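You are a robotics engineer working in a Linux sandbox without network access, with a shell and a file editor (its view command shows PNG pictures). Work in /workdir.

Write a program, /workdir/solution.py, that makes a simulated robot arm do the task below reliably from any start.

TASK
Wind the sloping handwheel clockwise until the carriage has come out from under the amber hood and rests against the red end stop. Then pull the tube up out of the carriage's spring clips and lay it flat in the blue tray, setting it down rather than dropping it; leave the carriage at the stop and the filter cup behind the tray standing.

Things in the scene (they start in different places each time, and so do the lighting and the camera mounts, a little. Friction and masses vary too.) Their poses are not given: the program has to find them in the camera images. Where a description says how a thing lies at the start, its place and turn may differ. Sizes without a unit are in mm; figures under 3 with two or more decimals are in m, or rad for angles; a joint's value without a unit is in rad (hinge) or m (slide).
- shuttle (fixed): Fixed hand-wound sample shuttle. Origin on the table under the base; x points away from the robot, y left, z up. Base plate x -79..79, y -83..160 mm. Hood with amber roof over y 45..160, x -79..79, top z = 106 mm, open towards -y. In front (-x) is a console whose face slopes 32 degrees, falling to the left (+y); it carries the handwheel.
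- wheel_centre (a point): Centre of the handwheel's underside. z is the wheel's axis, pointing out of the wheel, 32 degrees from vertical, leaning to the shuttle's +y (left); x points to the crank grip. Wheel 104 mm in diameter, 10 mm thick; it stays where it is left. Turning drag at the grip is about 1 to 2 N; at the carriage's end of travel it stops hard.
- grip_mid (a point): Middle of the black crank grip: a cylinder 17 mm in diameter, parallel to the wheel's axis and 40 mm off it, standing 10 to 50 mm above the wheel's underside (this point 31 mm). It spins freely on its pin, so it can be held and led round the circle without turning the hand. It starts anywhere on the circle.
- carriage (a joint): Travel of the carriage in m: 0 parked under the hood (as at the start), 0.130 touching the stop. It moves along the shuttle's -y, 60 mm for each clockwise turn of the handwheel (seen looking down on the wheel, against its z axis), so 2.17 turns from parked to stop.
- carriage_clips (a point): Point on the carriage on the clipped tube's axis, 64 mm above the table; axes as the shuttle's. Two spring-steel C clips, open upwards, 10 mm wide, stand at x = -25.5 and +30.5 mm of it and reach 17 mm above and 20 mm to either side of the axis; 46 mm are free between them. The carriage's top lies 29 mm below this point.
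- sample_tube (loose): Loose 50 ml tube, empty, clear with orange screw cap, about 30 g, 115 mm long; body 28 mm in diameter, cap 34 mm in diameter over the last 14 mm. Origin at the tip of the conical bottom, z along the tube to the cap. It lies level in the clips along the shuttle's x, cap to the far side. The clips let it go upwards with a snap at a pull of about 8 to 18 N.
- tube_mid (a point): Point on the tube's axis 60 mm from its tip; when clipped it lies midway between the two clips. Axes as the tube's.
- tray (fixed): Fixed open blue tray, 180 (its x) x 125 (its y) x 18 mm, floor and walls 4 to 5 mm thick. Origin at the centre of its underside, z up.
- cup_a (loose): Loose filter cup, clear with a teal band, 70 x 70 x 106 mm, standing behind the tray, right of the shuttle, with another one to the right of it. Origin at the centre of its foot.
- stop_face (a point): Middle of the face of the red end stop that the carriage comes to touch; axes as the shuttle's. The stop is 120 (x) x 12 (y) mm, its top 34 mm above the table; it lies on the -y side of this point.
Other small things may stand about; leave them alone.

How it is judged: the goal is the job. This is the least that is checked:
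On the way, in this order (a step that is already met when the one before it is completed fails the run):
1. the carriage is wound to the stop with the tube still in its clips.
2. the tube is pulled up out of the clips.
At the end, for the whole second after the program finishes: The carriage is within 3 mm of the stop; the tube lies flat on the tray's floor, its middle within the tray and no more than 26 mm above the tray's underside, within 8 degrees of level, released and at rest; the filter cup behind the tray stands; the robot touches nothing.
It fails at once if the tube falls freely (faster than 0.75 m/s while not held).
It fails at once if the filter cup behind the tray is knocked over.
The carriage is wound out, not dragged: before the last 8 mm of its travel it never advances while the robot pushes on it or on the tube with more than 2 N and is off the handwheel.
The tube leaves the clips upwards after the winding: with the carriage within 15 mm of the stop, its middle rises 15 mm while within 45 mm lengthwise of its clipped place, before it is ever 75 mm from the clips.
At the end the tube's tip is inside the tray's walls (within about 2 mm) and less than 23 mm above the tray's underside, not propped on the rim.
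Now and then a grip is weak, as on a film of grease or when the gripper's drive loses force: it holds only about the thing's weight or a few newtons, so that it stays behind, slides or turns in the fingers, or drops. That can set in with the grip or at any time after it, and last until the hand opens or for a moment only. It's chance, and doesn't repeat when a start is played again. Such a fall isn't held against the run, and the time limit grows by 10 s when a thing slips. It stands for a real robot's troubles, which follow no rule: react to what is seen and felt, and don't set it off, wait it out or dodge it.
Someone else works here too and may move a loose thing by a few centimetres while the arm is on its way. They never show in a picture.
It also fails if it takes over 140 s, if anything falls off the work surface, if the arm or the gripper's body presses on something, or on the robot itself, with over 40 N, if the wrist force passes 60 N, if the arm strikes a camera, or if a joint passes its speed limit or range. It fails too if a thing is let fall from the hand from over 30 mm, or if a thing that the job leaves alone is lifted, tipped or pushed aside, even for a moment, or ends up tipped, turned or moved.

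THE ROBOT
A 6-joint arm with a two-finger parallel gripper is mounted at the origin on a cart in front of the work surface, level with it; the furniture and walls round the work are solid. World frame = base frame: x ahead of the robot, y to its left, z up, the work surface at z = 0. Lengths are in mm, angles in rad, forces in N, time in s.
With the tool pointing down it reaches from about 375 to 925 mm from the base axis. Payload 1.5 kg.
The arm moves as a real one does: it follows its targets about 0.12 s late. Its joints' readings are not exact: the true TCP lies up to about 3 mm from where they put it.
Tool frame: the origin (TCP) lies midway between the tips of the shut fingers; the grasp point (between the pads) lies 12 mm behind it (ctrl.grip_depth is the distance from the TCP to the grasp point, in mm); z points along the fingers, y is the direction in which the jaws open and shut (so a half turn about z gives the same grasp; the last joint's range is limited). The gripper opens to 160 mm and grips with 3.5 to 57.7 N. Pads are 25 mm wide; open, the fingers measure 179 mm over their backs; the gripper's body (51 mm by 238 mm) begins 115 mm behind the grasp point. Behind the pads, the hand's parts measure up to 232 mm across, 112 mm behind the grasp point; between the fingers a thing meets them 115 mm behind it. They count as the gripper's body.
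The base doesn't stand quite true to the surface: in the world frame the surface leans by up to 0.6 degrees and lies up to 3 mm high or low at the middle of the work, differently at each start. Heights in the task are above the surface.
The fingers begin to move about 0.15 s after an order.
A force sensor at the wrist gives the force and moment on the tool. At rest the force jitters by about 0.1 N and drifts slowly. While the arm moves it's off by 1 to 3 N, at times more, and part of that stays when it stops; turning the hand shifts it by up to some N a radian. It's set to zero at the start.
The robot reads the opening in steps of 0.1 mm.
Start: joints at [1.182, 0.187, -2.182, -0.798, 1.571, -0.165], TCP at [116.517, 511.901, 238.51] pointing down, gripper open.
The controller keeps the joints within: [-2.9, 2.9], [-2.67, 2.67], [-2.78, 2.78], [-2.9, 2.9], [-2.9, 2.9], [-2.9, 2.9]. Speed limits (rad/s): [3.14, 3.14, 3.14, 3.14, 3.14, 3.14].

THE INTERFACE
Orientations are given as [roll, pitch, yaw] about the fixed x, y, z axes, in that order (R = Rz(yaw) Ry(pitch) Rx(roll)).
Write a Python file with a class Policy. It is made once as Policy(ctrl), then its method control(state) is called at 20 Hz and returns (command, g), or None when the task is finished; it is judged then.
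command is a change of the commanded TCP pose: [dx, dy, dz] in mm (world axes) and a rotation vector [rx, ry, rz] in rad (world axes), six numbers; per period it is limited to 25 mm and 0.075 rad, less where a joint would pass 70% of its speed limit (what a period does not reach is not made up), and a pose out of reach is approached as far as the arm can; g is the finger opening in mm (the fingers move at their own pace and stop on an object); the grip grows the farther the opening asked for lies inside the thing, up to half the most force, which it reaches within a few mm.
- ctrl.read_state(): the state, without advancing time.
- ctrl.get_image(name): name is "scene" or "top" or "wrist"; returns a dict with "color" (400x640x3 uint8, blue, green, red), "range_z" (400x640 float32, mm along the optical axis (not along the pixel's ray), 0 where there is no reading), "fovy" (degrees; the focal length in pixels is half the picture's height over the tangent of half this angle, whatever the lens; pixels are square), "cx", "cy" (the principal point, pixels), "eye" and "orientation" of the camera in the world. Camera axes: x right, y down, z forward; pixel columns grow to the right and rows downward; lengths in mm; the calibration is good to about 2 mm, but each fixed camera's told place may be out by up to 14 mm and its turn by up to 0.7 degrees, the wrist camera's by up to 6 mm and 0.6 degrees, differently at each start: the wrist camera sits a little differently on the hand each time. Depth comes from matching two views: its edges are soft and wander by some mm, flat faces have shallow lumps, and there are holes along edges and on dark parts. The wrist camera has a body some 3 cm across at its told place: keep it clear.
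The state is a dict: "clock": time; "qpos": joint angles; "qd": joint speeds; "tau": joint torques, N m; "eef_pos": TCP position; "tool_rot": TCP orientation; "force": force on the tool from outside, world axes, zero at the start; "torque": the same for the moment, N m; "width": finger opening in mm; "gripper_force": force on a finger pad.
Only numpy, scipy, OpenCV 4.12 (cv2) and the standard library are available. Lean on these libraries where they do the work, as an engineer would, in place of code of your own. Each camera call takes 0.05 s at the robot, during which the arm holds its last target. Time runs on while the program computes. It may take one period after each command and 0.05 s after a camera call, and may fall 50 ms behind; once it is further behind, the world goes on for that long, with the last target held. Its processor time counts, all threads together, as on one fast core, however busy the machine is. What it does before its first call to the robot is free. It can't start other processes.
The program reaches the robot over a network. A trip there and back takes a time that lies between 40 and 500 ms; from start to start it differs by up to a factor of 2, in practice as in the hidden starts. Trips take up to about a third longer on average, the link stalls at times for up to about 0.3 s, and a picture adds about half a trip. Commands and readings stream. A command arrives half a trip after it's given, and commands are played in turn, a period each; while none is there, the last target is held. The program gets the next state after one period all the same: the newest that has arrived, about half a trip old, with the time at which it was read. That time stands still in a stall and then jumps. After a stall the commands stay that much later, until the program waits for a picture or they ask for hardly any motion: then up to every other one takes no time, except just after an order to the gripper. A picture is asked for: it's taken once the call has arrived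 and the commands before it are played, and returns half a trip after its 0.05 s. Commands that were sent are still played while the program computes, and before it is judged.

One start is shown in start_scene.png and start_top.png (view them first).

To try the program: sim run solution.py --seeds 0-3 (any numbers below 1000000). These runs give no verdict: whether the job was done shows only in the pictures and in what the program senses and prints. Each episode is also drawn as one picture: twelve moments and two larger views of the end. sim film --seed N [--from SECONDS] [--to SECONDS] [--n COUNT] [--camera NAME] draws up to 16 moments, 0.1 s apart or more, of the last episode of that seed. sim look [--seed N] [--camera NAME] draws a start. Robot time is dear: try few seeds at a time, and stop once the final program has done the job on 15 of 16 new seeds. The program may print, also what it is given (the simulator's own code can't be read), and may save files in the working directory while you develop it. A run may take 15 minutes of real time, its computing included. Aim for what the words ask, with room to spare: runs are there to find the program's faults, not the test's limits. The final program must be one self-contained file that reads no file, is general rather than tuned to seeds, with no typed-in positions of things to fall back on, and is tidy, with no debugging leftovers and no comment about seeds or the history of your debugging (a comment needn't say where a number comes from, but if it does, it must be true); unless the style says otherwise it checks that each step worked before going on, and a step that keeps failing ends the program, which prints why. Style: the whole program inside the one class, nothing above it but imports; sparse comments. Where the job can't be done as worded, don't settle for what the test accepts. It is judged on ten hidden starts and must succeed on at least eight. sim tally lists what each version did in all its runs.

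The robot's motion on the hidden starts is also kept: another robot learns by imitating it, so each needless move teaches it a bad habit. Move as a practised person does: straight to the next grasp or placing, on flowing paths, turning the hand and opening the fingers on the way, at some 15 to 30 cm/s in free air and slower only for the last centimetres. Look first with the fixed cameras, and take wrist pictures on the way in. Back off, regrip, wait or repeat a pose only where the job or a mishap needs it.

View /workdir/start_scene.png

View /workdir/start_top.png

```bash
cd /workdir; ls -la; sim --help; sim run --help; nproc; python3 -V
```

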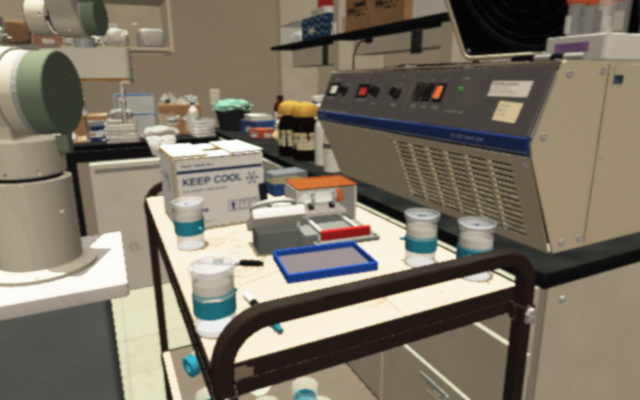

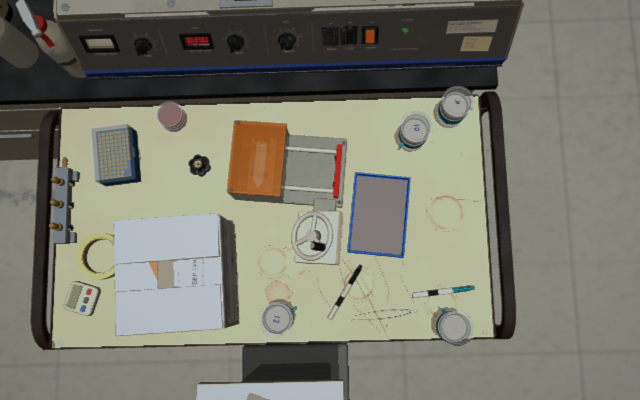

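```text
total 648
drwxr-xr-x  3 agent agent   4096 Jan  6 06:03 .
drwxr-xr-x 23 root  root    4096 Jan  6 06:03 ..
drwxr-xr-x  2 agent agent   4096 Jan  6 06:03 pics
-rw-r--r--  1 agent agent 356930 Jan  1  1970 start_scene.png
-rw-r--r--  1 agent agent 287071 Jan  1  1970 start_top.png
usage: sim [-h] {run,look,film,tally} ...

positional arguments:
  {run,look,film,tally}

options:
  -h, --help            show this help message and exit
usage: sim run [-h] [--seeds SEEDS] [--film] program

positional arguments:
  program

options:
  -h, --help     show this help message and exit
  --seeds SEEDS
  --film
4
Python 3.13.15
```

```bash
cd /workdir; sim look --help; sim film --help; mkdir -p d; cat > cap.py <<'E'
import numpy as np, pickle, time, os
class Policy:
    def __init__(s, ctrl):
        s.c=ctrl
        print([a for a in dir(ctrl) if not a.startswith('_')], ctrl.grip_depth)
        st=ctrl.read_state(); print(st)
        d={'st':st}
        for n in ('top','scene','wrist'):
            d[n]=ctrl.get_image(n); print(n,{k:v for k,v in d[n].items() if k not in('color','range_z')}, ctrl.read_state()['clock'])
        i=0
        while os.path.exists(f'd/cap{i}.pkl'): i+=1
        pickle.dump(d,open(f'd/cap{i}.pkl','wb'))
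    def control(s,st): return None
E
sim run cap.py --seeds 0-5; ls d pics
```

```text
usage: sim look [-h] [--seed SEED] [--camera CAMERA]

options:
  -h, --help       show this help message and exit
  --seed SEED
  --camera CAMERA
usage: sim film [-h] [--seed SEED] [--from START] [--to STOP] [--n N]
                [--camera CAMERA]

options:
  -h, --help       show this help message and exit
  --seed SEED
  --from START
  --to STOP
  --n N
  --camera CAMERA
seed 0: ran (3.48 s)
  peaks (forces smoothed over 0.04 s; joint_speed as a share of its limit): {'wrist_N': 0.03, 'joint_speed': 0.0}
  printed:
    ['MotionError', 'get_image', 'grip_depth', 'read_state'] 11.5
    {'clock': 0.0, 'qpos': array([ 1.18179309,  0.18701608, -2.18157874, -0.79189601,  1.57086836,
           -0.16520444]), 'qd': array([ 0.00061176, -0.00039962, -0.0007456 , -0.00076117, -0.00073978,
           -0.00011192]), 'tau': array([-1.13570451e-01, -3.44973916e+01,  2.15925870e+01, -4.99879784e+00,
           -1.31111395e-02,  7.68914131e-05]), 'eef_pos': array([115.8805054 , 510.38704613, 237.27343309]), 'tool_rot': array([-3.1405509 ,  0.00581028,  1.34700034]), 'force': array([0., 0., 0.]), 'torque': array([-7.85358480e-05, -1.10502447e-03,  6.68440795e-04]), 'gripper_force': 0.0, 'width': 160.00799999999998}
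    top {'fovy': 35.418943813269294, 'cx': 325.7093118517483, 'cy': 194.58678653530782, 'eye': array([ 349.35964034, -140.79506121, 1400.85323821]), 'orientation': array([-2.97071091,  0.00391676, -1.57388299])} 0.5083
    scene {'fovy': 48.22435280609764, 'cx': 317.9826253608841, 'cy': 193.47729526714693, 'eye': array([  160.05063189, -1015.86201395,   353.00033452]), 'orientation': array([-1.82518924,  0.03861205, -0.43808148])} 1.2333
    wrist {'fovy': 55.34726311788461, 'cx': 312.1983731171602, 'cy': 196.3464794367588, 'eye': array([151.85638246, 577.19503486, 435.59518076]), 'orientation': array([ 2.90529548e+00,  5.16261614e-04, -2.24300920e-01])} 1.9417
seed 1: ran (2.83 s)
  peaks (forces smoothed over 0.04 s; joint_speed as a share of its limit): {'wrist_N': 0.03, 'joint_speed': 0.0}
  printed:
    ['MotionError', 'get_image', 'grip_depth', 'read_state'] 11.5
    {'clock': 0.0, 'qpos': array([ 1.18187867,  0.19247643, -2.18157828, -0.79194237,  1.57092806,
           -0.16519891]), 'qd': array([-0.00036458,  0.00042581, -0.00042948, -0.00024667,  0.00020263,
            0.00069112]), 'tau': array([-2.86151871e-01, -3.18087604e+01,  2.16531706e+01, -4.97090789e+00,
           -2.38378366e-02,  2.02597070e-03]), 'eef_pos': array([115.61189612, 509.89138549, 234.46594365]), 'tool_rot': array([-3.13960174,  0.01114029,  1.34708793]), 'force': array([0., 0., 0.]), 'torque': array([0.01280786, 0.00853808, 0.00482614]), 'gripper_force': 0.0, 'width': 160.00799999999998}
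    top {'fovy': 35.418943813269294, 'cx': 325.7093118517483, 'cy': 194.58678653530782, 'eye': array([ 350.49095954, -139.90903913, 1388.86793959]), 'orientation': array([-3.00262839e+00,  6.63873572e-04, -1.58963079e+00])} 0.3667
    scene {'fovy': 48.22435280609764, 'cx': 317.9826253608841, 'cy': 193.47729526714693, 'eye': array([ 182.53283493, -992.97016094,  353.52787997]), 'orientation': array([-1.84057043,  0.01006665, -0.44234219])} 0.875
    wrist {'fovy': 55.34726311788461, 'cx': 312.1983731171602, 'cy': 196.3464794367588, 'eye': array([152.00463479, 577.69041017, 432.3673454 ]), 'orientation': array([ 2.89994888e+00,  1.45946122e-03, -2.24228107e-01])} 1.375
seed 2: ran (3.18 s)
  peaks (forces smoothed over 0.04 s; joint_speed as a share of its limit): {'wrist_N': 0.13, 'joint_speed': 0.0}
  printed:
    ['MotionError', 'get_image', 'grip_depth', 'read_state'] 11.5
    {'clock': 0.0, 'qpos': array([ 1.1817779 ,  0.1870682 , -2.1896411 , -0.79190064,  1.57085104,
           -0.16519595]), 'qd': array([-5.61471133e-04, -8.75505745e-05,  8.63774059e-05,  9.16317929e-04,
            3.85791499e-05, -6.90096818e-04]), 'tau': array([ 6.59839657e-02, -3.49383629e+01,  1.95741675e+01, -4.98395423e+00,
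           -9.52179195e-03, -2.78556517e-03]), 'eef_pos': array([114.3095672, 506.5213912, 233.7329438]), 'tool_rot': array([-3.13923427,  0.01381256,  1.34698975]), 'force': array([0., 0., 0.]), 'torque': array([-0.00019662,  0.0018607 ,  0.00140314]), 'gripper_force': 0.0, 'width': 160.00799999999998}
    top {'fovy': 35.418943813269294, 'cx': 325.7093118517483, 'cy': 194.58678653530782, 'eye': array([ 329.77818386, -161.90296763, 1423.99716795]), 'orientation': array([-2.96965649,  0.01683864, -1.60109696])} 0.4167
    scene {'fovy': 48.22435280609764, 'cx': 317.9826253608841, 'cy': 193.47729526714693, 'eye': array([  152.13973565, -1010.17969852,   348.45683921]), 'orientation': array([-1.83432830e+00, -1.23667333e-03, -4.35664689e-01])} 1.05
    wrist {'fovy': 55.34726311788461, 'cx': 312.1983731171602, 'cy': 196.3464794367588, 'eye': array([150.87558907, 574.76596762, 431.4506836 ]), 'orientation': array([ 2.89728350e+00,  1.83541091e-03, -2.24328889e-01])} 1.6833
seed 3: ran (3.18 s)
  peaks (forces smoothed over 0.04 s; joint_speed as a share of its limit): {'wrist_N': 0.13, 'joint_speed': 0.0}
  printed:
    ['MotionError', 'get_image', 'grip_depth', 'read_state'] 11.5
    {'clock': 0.0, 'qpos': array([ 1.18170076,  0.18706791, -2.18964615, -0.7919392 ,  1.57078371,
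           -0.16519878]), 'qd': array([-0.00074165,  0.00085196, -0.00090545,  0.00075036, -0.0002209 ,
           -0.00033476]), 'tau': array([ 2.66778374e-01, -3.49167712e+01,  1.95808906e+01, -4.98275604e+00,
            1.11833624e-02, -6.18110674e-04]), 'eef_pos': array([114.3688693 , 506.51306537, 233.7387106 ]), 'tool_rot': array([-3.1393062 ,  0.01379029,  1.34691539]), 'force': array([0., 0., 0.]), 'torque': array([-0.01008292,  0.00157926,  0.00768646]), 'gripper_force': 0.0, 'width': 160.00799999999998}
    top {'fovy': 35.418943813269294, 'cx': 325.7093118517483, 'cy': 194.58678653530782, 'eye': array([ 332.54686771, -156.02420108, 1413.71602154]), 'orientation': array([-2.97746597,  0.00315987, -1.58283339])} 0.4333
    scene {'fovy': 48.22435280609764, 'cx': 317.9826253608841, 'cy': 193.47729526714693, 'eye': array([ 161.38899187, -995.27854821,  351.84136493]), 'orientation': array([-1.83305036, -0.03560707, -0.41180194])} 1.0583
    wrist {'fovy': 55.34726311788461, 'cx': 312.1983731171602, 'cy': 196.3464794367588, 'eye': array([150.92343186, 574.7553733 , 431.45905101]), 'orientation': array([ 2.89730706e+00,  1.75846051e-03, -2.24402976e-01])} 1.6833
seed 4: ran (2.74 s)
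  peaks (forces smoothed over 0.04 s; joint_speed as a share of its limit): {'wrist_N': 0.14, 'joint_speed': 0.0}
  printed:
    ['MotionError', 'get_image', 'grip_depth', 'read_state'] 11.5
    {'clock': 0.0, 'qpos': array([ 1.18185068,  0.18706707, -2.18972079, -0.7918783 ,  1.57090505,
           -0.16519969]), 'qd': array([-5.39480169e-04,  5.62295256e-04, -1.19970986e-03, -4.35698250e-04,
           -8.37243158e-04,  1.31107765e-05]), 'tau': array([-2.05458237e-01, -3.44744044e+01,  1.97601558e+01, -5.00045636e+00,
           -2.78745669e-02, -2.08092616e-03]), 'eef_pos': array([114.24096082, 506.49144169, 233.69443086]), 'tool_rot': array([-3.13916435,  0.01390319,  1.34706648]), 'force': array([0., 0., 0.]), 'torque': array([ 0.00178863, -0.00334533,  0.01565453]), 'gripper_force': 0.0, 'width': 160.00799999999998}
    top {'fovy': 35.418943813269294, 'cx': 325.7093118517483, 'cy': 194.58678653530782, 'eye': array([ 350.94624491, -141.18575913, 1384.54648728]), 'orientation': array([-2.97420314, -0.00432494, -1.60859135])} 0.3417
    scene {'fovy': 48.22435280609764, 'cx': 317.9826253608841, 'cy': 193.47729526714693, 'eye': array([ 172.80705903, -985.19380544,  385.61143118]), 'orientation': array([-1.87792134,  0.00408068, -0.43758829])} 0.825
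    wrist {'fovy': 55.34726311788461, 'cx': 312.1983731171602, 'cy': 196.3464794367588, 'eye': array([150.816677  , 574.75542986, 431.40282637]), 'orientation': array([ 2.89719371e+00,  1.90107151e-03, -2.24254984e-01])} 1.3
seed 5: ran (3.05 s)
  peaks (forces smoothed over 0.04 s; joint_speed as a share of its limit): {'wrist_N': 0.02, 'joint_speed': 0.0}
  printed:
    ['MotionError', 'get_image', 'grip_depth', 'read_state'] 11.5
    {'clock': 0.0, 'qpos': array([ 1.18179992,  0.19255773, -2.18157716, -0.79192777,  1.57087428,
           -0.16520323]), 'qd': array([ 0.00017561,  0.00113992, -0.00028651, -0.0004273 ,  0.00038259,
            0.00021146]), 'tau': array([ 1.23342494e-03, -3.23101179e+01,  2.14502786e+01, -4.94661032e+00,
           -1.63481156e-02,  1.84979895e-03]), 'eef_pos': array([115.66117963, 509.86554783, 234.42153729]), 'tool_rot': array([-3.13963914,  0.01124262,  1.34701369]), 'force': array([0., 0., 0.]), 'torque': array([-0.01506578, -0.0052988 , -0.00128532]), 'gripper_force': 0.0, 'width': 160.00799999999998}
    top {'fovy': 35.418943813269294, 'cx': 325.7093118517483, 'cy': 194.58678653530782, 'eye': array([ 320.02419269, -157.02443025, 1411.86733141]), 'orientation': array([-2.96167843,  0.00782433, -1.59583103])} 0.4
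    scene {'fovy': 48.22435280609764, 'cx': 317.9826253608841, 'cy': 193.47729526714693, 'eye': array([ 170.77215216, -984.16371565,  345.05133607]), 'orientation': array([-1.81282582,  0.01899646, -0.45331442])} 0.9917
    wrist {'fovy': 55.34726311788461, 'cx': 312.1983731171602, 'cy': 196.3464794367588, 'eye': array([152.05857814, 577.68151504, 432.31492928]), 'orientation': array([ 2.89984182e+00,  1.42291168e-03, -2.24307581e-01])} 1.575
6 run
d:
cap0.pkl
cap1.pkl
cap2.pkl
cap3.pkl
cap4.pkl
cap5.pkl

pics:
```

```bash
cd /workdir; cat > u.py <<'E'
import numpy as np, pickle, cv2
from scipy.spatial.transform import Rotation as Ro
def cloud(im):
    z=im['range_z']; h,w=z.shape; f=h/2/np.tan(np.radians(im['fovy'])/2)
    u,v=np.meshgrid(np.arange(w),np.arange(h))
    P=np.dstack([(u-im['cx'])/f*z,(v-im['cy'])/f*z,z])
    return P@Ro.from_euler('xyz',im['orientation']).as_matrix().T+im['eye']
def hm(im,lo=-10,hi=140):
    P=cloud(im); g=np.clip((P[...,2]-lo)/(hi-lo)*255,0,255).astype('u1'); c=cv2.applyColorMap(g,cv2.COLORMAP_TURBO); c[im['range_z']==0]=0; return c
def L(n): return pickle.load(open(f'd/{n}.pkl','rb'))
E
python3 -c "
from u import *
D=[L(f'cap{i}') for i in range(6)]
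cv2.imwrite('a.png',np.vstack([np.hstack([D[i]['top']['color'] for i in r]) for r in((0,1,2),(3,4,5))]))
z=lambda a:cv2.resize(a[90:330,190:470],None,fx=3,fy=3,interpolation=cv2.INTER_CUBIC)
cv2.imwrite('b.png',np.vstack([np.hstack([z(D[i]['top']['color']),z(hm(D[i]['top']))]) for i in (0,1)]))
cv2.imwrite('c.png',np.vstack([np.hstack([D[0][n]['color'],hm(D[0][n])]) for n in ('scene','wrist')]))
"
```

View /workdir/a.png

View /workdir/b.png

View /workdir/c.png

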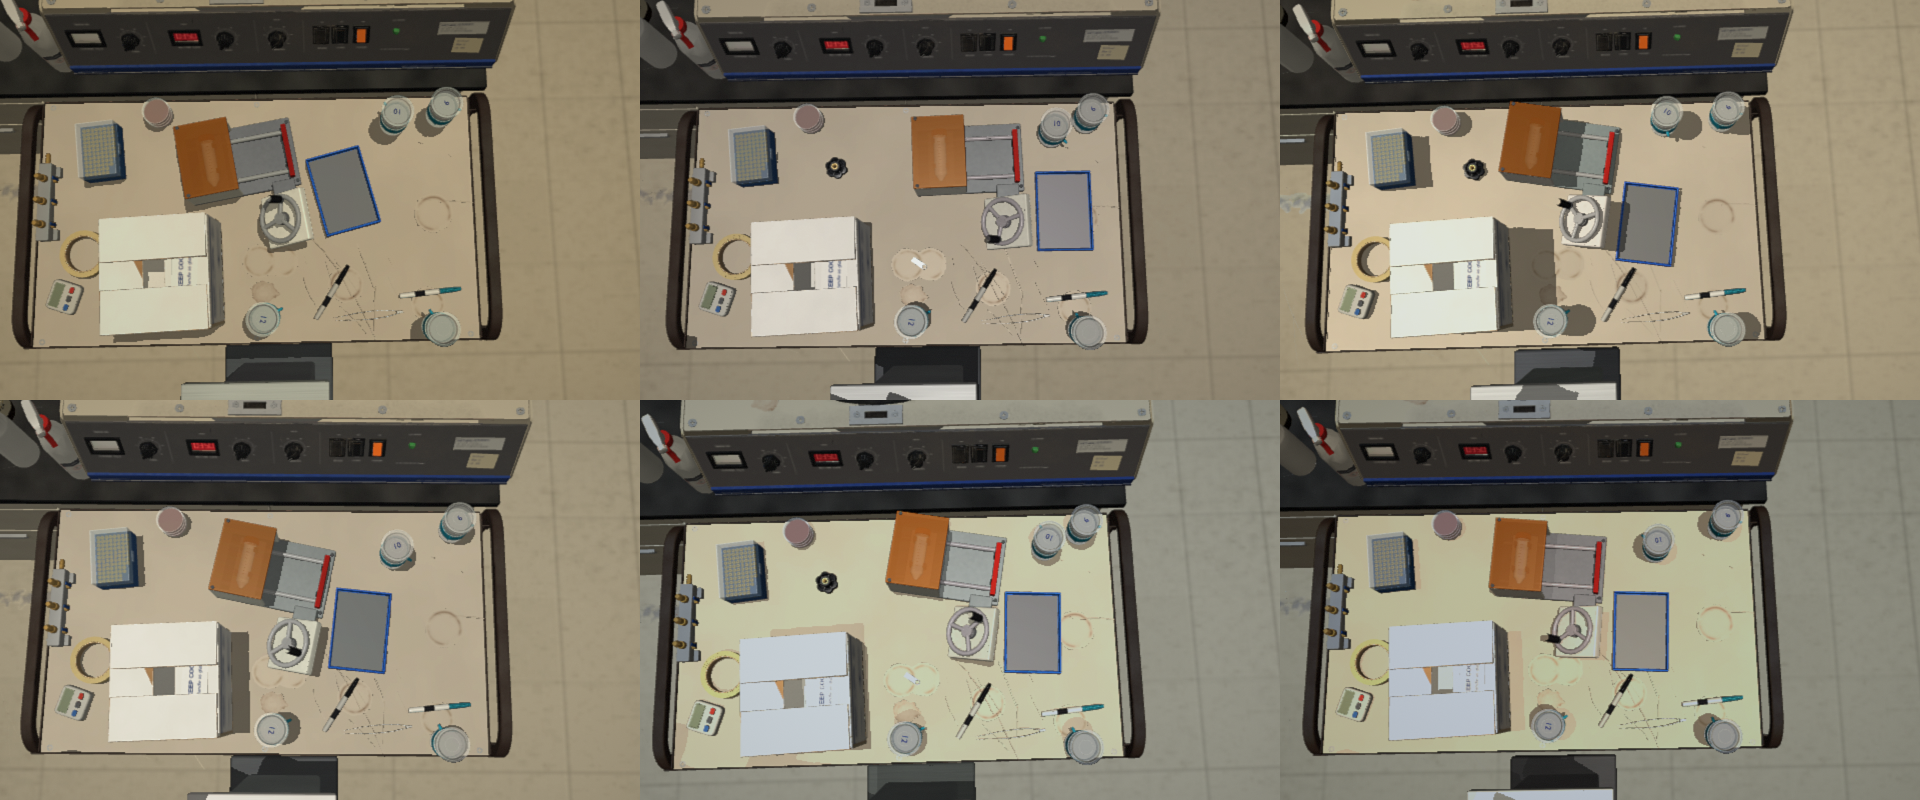

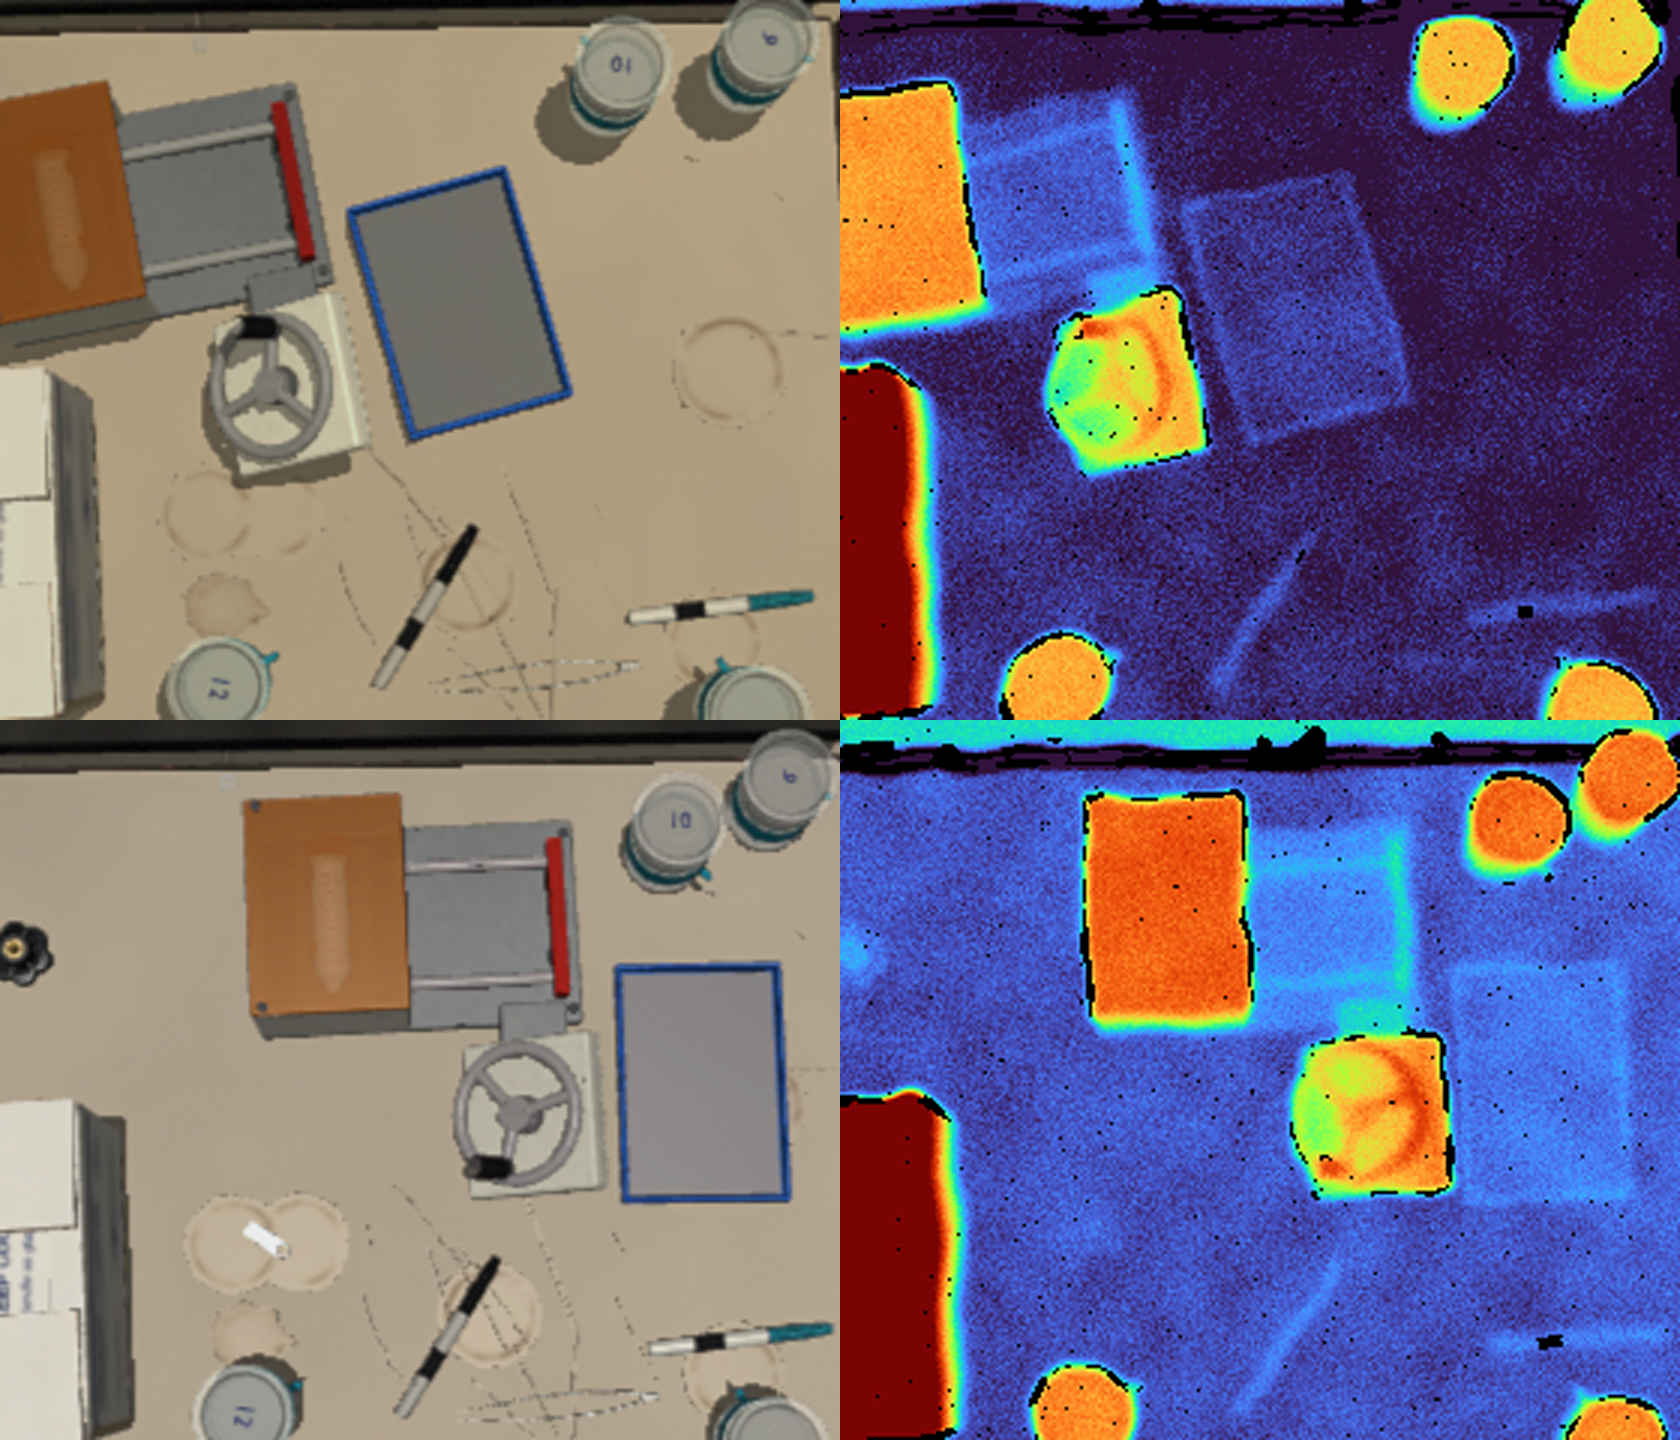

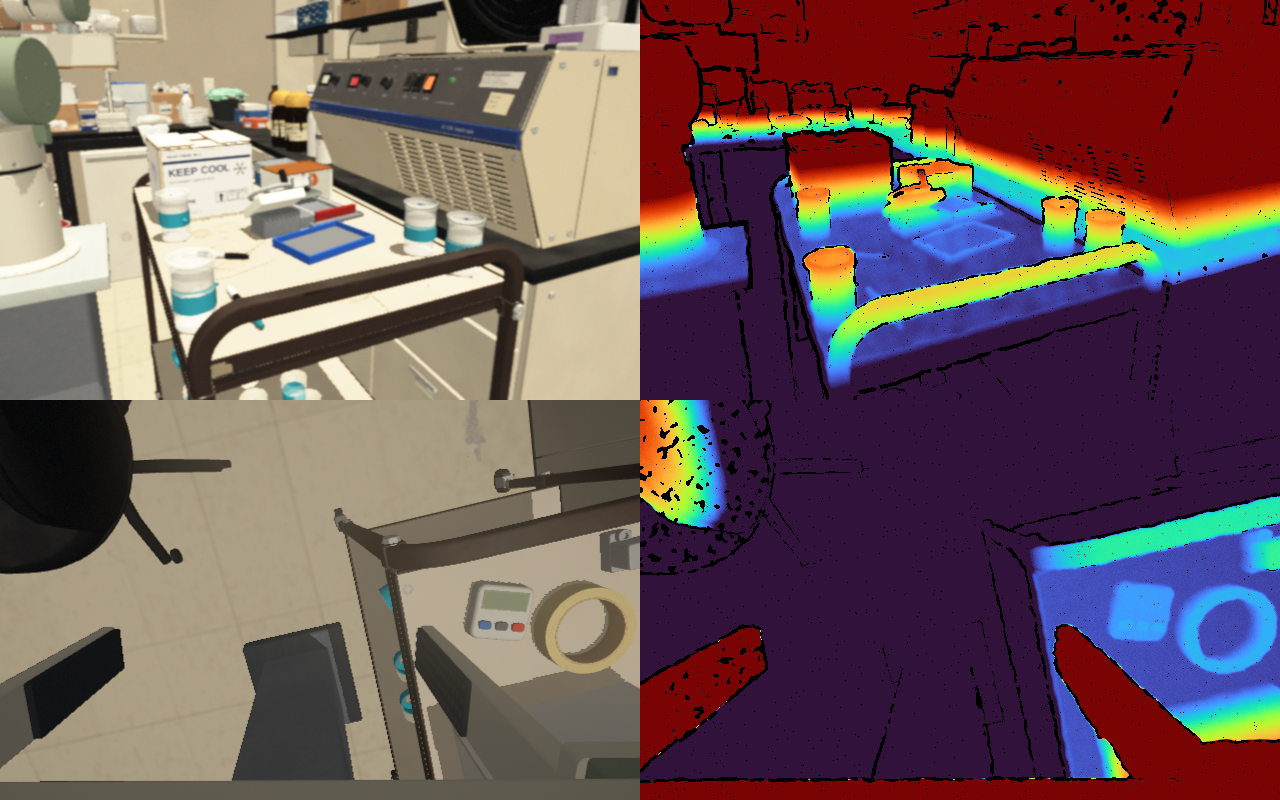

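```bash
cd /workdir; cat > g.py <<'E'
from u import *
for i in range(6):
    d=L(f'cap{i}'); im=d['top']; P=cloud(im); hsv=cv2.cvtColor(im['color'],cv2.COLOR_BGR2HSV)
    R=Ro.from_euler('xyz',d['st']['tool_rot']); w=d['wrist']
    print('cam in tool',R.inv().apply(w['eye']-d['st']['eef_pos']).round(2),(R.inv()*Ro.from_euler('xyz',w['orientation'])).as_euler('xyz').round(4))
    for nm,m in dict(amber=(hsv[...,0]>6)&(hsv[...,0]<20)&(hsv[...,1]>150),red=((hsv[...,0]<6)|(hsv[...,0]>172))&(hsv[...,1]>150),blue=(hsv[...,0]>100)&(hsv[...,0]<125)&(hsv[...,1]>140),box=(P[...,2]>140)&(P[...,0]<700)).items():
        m=m&(im['range_z']>0)&(P[...,0]<820)
        n,l,s,c=cv2.connectedComponentsWithStats(m.astype('u1'))
        k=1+np.argmax(s[1:,4]); p=P[l==k]
        print(i,nm,s[k,4],np.median(p,0).round(),np.percentile(p,1,0).round(),np.percentile(p,99,0).round(),np.percentile(hsv[l==k],[5,50,95],0).tolist())
P=cloud(L('cap0')['top'])
for v in range(0,110,6): print(v,P[v,330].round())
E
python3 g.py; python3 -c "
from u import *
D=[L(f'cap{i}') for i in range(6)]
z=lambda a:cv2.resize(a[200:400],None,fx=1.5,fy=1.5,interpolation=cv2.INTER_CUBIC)
cv2.imwrite('a.png',np.vstack([np.hstack([z(D[i]['wrist']['color']) for i in r]) for r in((0,1),(2,3),(4,5))]))"
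```

View /workdir/a.png

```text
cam in tool [  71.97   20.05 -198.76] [-2.3050e-01  5.0000e-04  1.5713e+00]
0 amber 3824 [614. 109.  98.] [537.  50.  72.] [695. 171. 105.] [[13.0, 164.0, 123.0], [14.0, 200.0, 126.0], [14.0, 206.0, 140.0]]
0 red 265 [642. -59.  22.] [588. -73.   9.] [705. -45.  32.] [[1.0, 162.8, 88.4], [2.0, 215.0, 131.0], [2.0, 221.79999999999998, 136.0]]
0 blue 2208 [760. -66. 247.] [ 756. -457.  219.] [766. 324. 259.] [[110.0, 145.0, 37.0], [111.0, 159.0, 53.0], [113.0, 178.6500000000001, 90.0]]
0 box 12149 [373. 183. 185.] [267.  84. 146.] [483. 294. 193.] [[21.0, 31.0, 150.0], [26.0, 34.0, 208.0], [30.0, 41.0, 210.0]]
cam in tool [  71.92   20.04 -198.78] [-2.3050e-01  5.0000e-04  1.5713e+00]
1 amber 3011 [650. -92. 110.] [ 568. -152.   78.] [726. -42. 117.] [[13.0, 152.0, 137.0], [14.0, 165.0, 146.0], [14.0, 177.0, 161.0]]
1 red 265 [ 651. -267.   34.] [ 592. -275.   16.] [ 711. -261.   44.] [[1.0, 157.4, 94.4], [1.0, 211.0, 154.0], [2.0, 215.0, 160.0]]
1 blue 2198 [765. -83. 261.] [ 760. -478.  232.] [771. 299. 273.] [[111.0, 146.0, 43.0], [112.0, 162.0, 61.0], [113.0, 177.0, 99.0]]
1 box 11615 [380. 156. 190.] [273.  56. 148.] [490. 266. 197.] [[18.0, 18.0, 148.70000000000005], [20.0, 20.0, 217.0], [23.0, 23.0, 219.0]]
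cam in tool [  71.92   20.04 -198.78] [-2.3050e-01  5.0000e-04  1.5713e+00]
2 amber 3552 [684.  13. 119.] [606. -47.  76.] [767.  74. 126.] [[13.0, 163.0, 125.0], [14.0, 199.0, 130.0], [14.0, 207.0, 143.0]]
2 red 265 [ 656. -155.   39.] [ 600. -167.   24.] [ 719. -141.   50.] [[1.0, 166.2, 102.0], [1.0, 215.0, 175.0], [2.0, 219.0, 184.0]]
2 blue 2179 [776. -73. 268.] [ 771. -468.  236.] [782. 308. 282.] [[110.0, 152.0, 37.0], [112.0, 163.0, 64.0], [113.0, 179.0, 114.0]]
2 box 11654 [391. 166. 202.] [286.  68. 152.] [501. 281. 209.] [[22.0, 10.0, 119.0], [39.0, 15.0, 227.0], [42.0, 27.0, 229.0]]
cam in tool [  71.97   20.04 -198.76] [-2.3050e-01  5.0000e-04  1.5713e+00]
3 amber 3198 [653.  44. 113.] [571. -22.  77.] [731. 102. 120.] [[13.0, 159.0, 140.0], [14.0, 168.0, 148.0], [14.0, 177.0, 158.0]]
3 red 274 [ 615. -128.   36.] [ 559. -144.   24.] [ 673. -112.   45.] [[1.0, 165.0, 94.0], [1.0, 210.0, 150.0], [2.0, 215.0, 158.0]]
3 blue 2189 [775. -81. 263.] [ 768. -474.  234.] [783. 304. 274.] [[111.0, 146.0, 50.0], [112.0, 158.0, 69.0], [113.0, 170.0, 105.0]]
3 box 12043 [391. 167. 198.] [287.  69. 151.] [501. 279. 205.] [[21.0, 18.0, 157.0], [24.0, 20.0, 225.0], [25.0, 27.0, 227.0]]
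cam in tool [  71.92   20.04 -198.78] [-2.3050e-01  5.0000e-04  1.5713e+00]
4 amber 3308 [671. -53.  93.] [ 590. -115.   59.] [751.   6. 100.] [[13.0, 171.0, 156.0], [14.0, 186.0, 165.0], [14.0, 197.0, 176.0]]
4 red 259 [ 639. -224.   16.] [ 581. -238.    6.] [ 697. -210.   25.] [[1.0, 160.8, 144.8], [1.0, 214.0, 196.0], [2.0, 218.1, 199.0]]
4 blue 2323 [761. -74. 242.] [ 753. -467.  204.] [769. 310. 253.] [[110.0, 150.10000000000002, 38.0], [112.0, 172.0, 69.0], [113.0, 185.0, 107.0]]
4 box 12049 [375. 174. 179.] [270.  76. 146.] [485. 282. 187.] [[53.0, 14.0, 171.0], [102.0, 17.0, 210.0], [104.0, 18.0, 212.0]]
cam in tool [  71.97   20.05 -198.75] [-2.3050e-01  5.0000e-04  1.5713e+00]
5 amber 3163 [656.  41.  96.] [577. -22.  59.] [738.  96. 104.] [[13.0, 168.0, 135.0], [13.0, 188.0, 143.0], [14.0, 199.0, 156.0]]
5 red 256 [ 638. -134.   19.] [ 582. -145.    5.] [ 697. -124.   28.] [[1.0, 160.0, 112.0], [1.0, 216.0, 161.0], [2.0, 221.0, 169.0]]
5 blue 2210 [768. -83. 245.] [ 761. -474.  214.] [776. 306. 257.] [[110.0, 148.0, 30.0], [112.0, 173.0, 63.0], [114.0, 191.0, 103.0]]
5 box 11491 [383. 166. 180.] [278.  68. 147.] [493. 276. 188.] [[39.0, 14.0, 162.0], [107.0, 23.0, 202.0], [107.0, 24.0, 205.0]]
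0 [ 830. -156.  370.]
6 [ 350. -140. 1389.]
12 [ 813. -155.  360.]
18 [ 807. -155.  349.]
24 [ 800. -155.  338.]
30 [ 794. -155.  327.]
36 [ 788. -155.  314.]
42 [ 781. -155.  305.]
48 [ 776. -155.  289.]
54 [ 770. -155.  274.]
60 [ 764. -155.  257.]
66 [ 350. -140. 1389.]
72 [ 812. -157.   50.]
78 [ 809. -157.   20.]
84 [ 793. -157.   23.]
90 [ 781. -157.   19.]
96 [ 811. -158. -126.]
102 [ 761. -157.  -10.]
108 [ 746. -156.   -8.]
```

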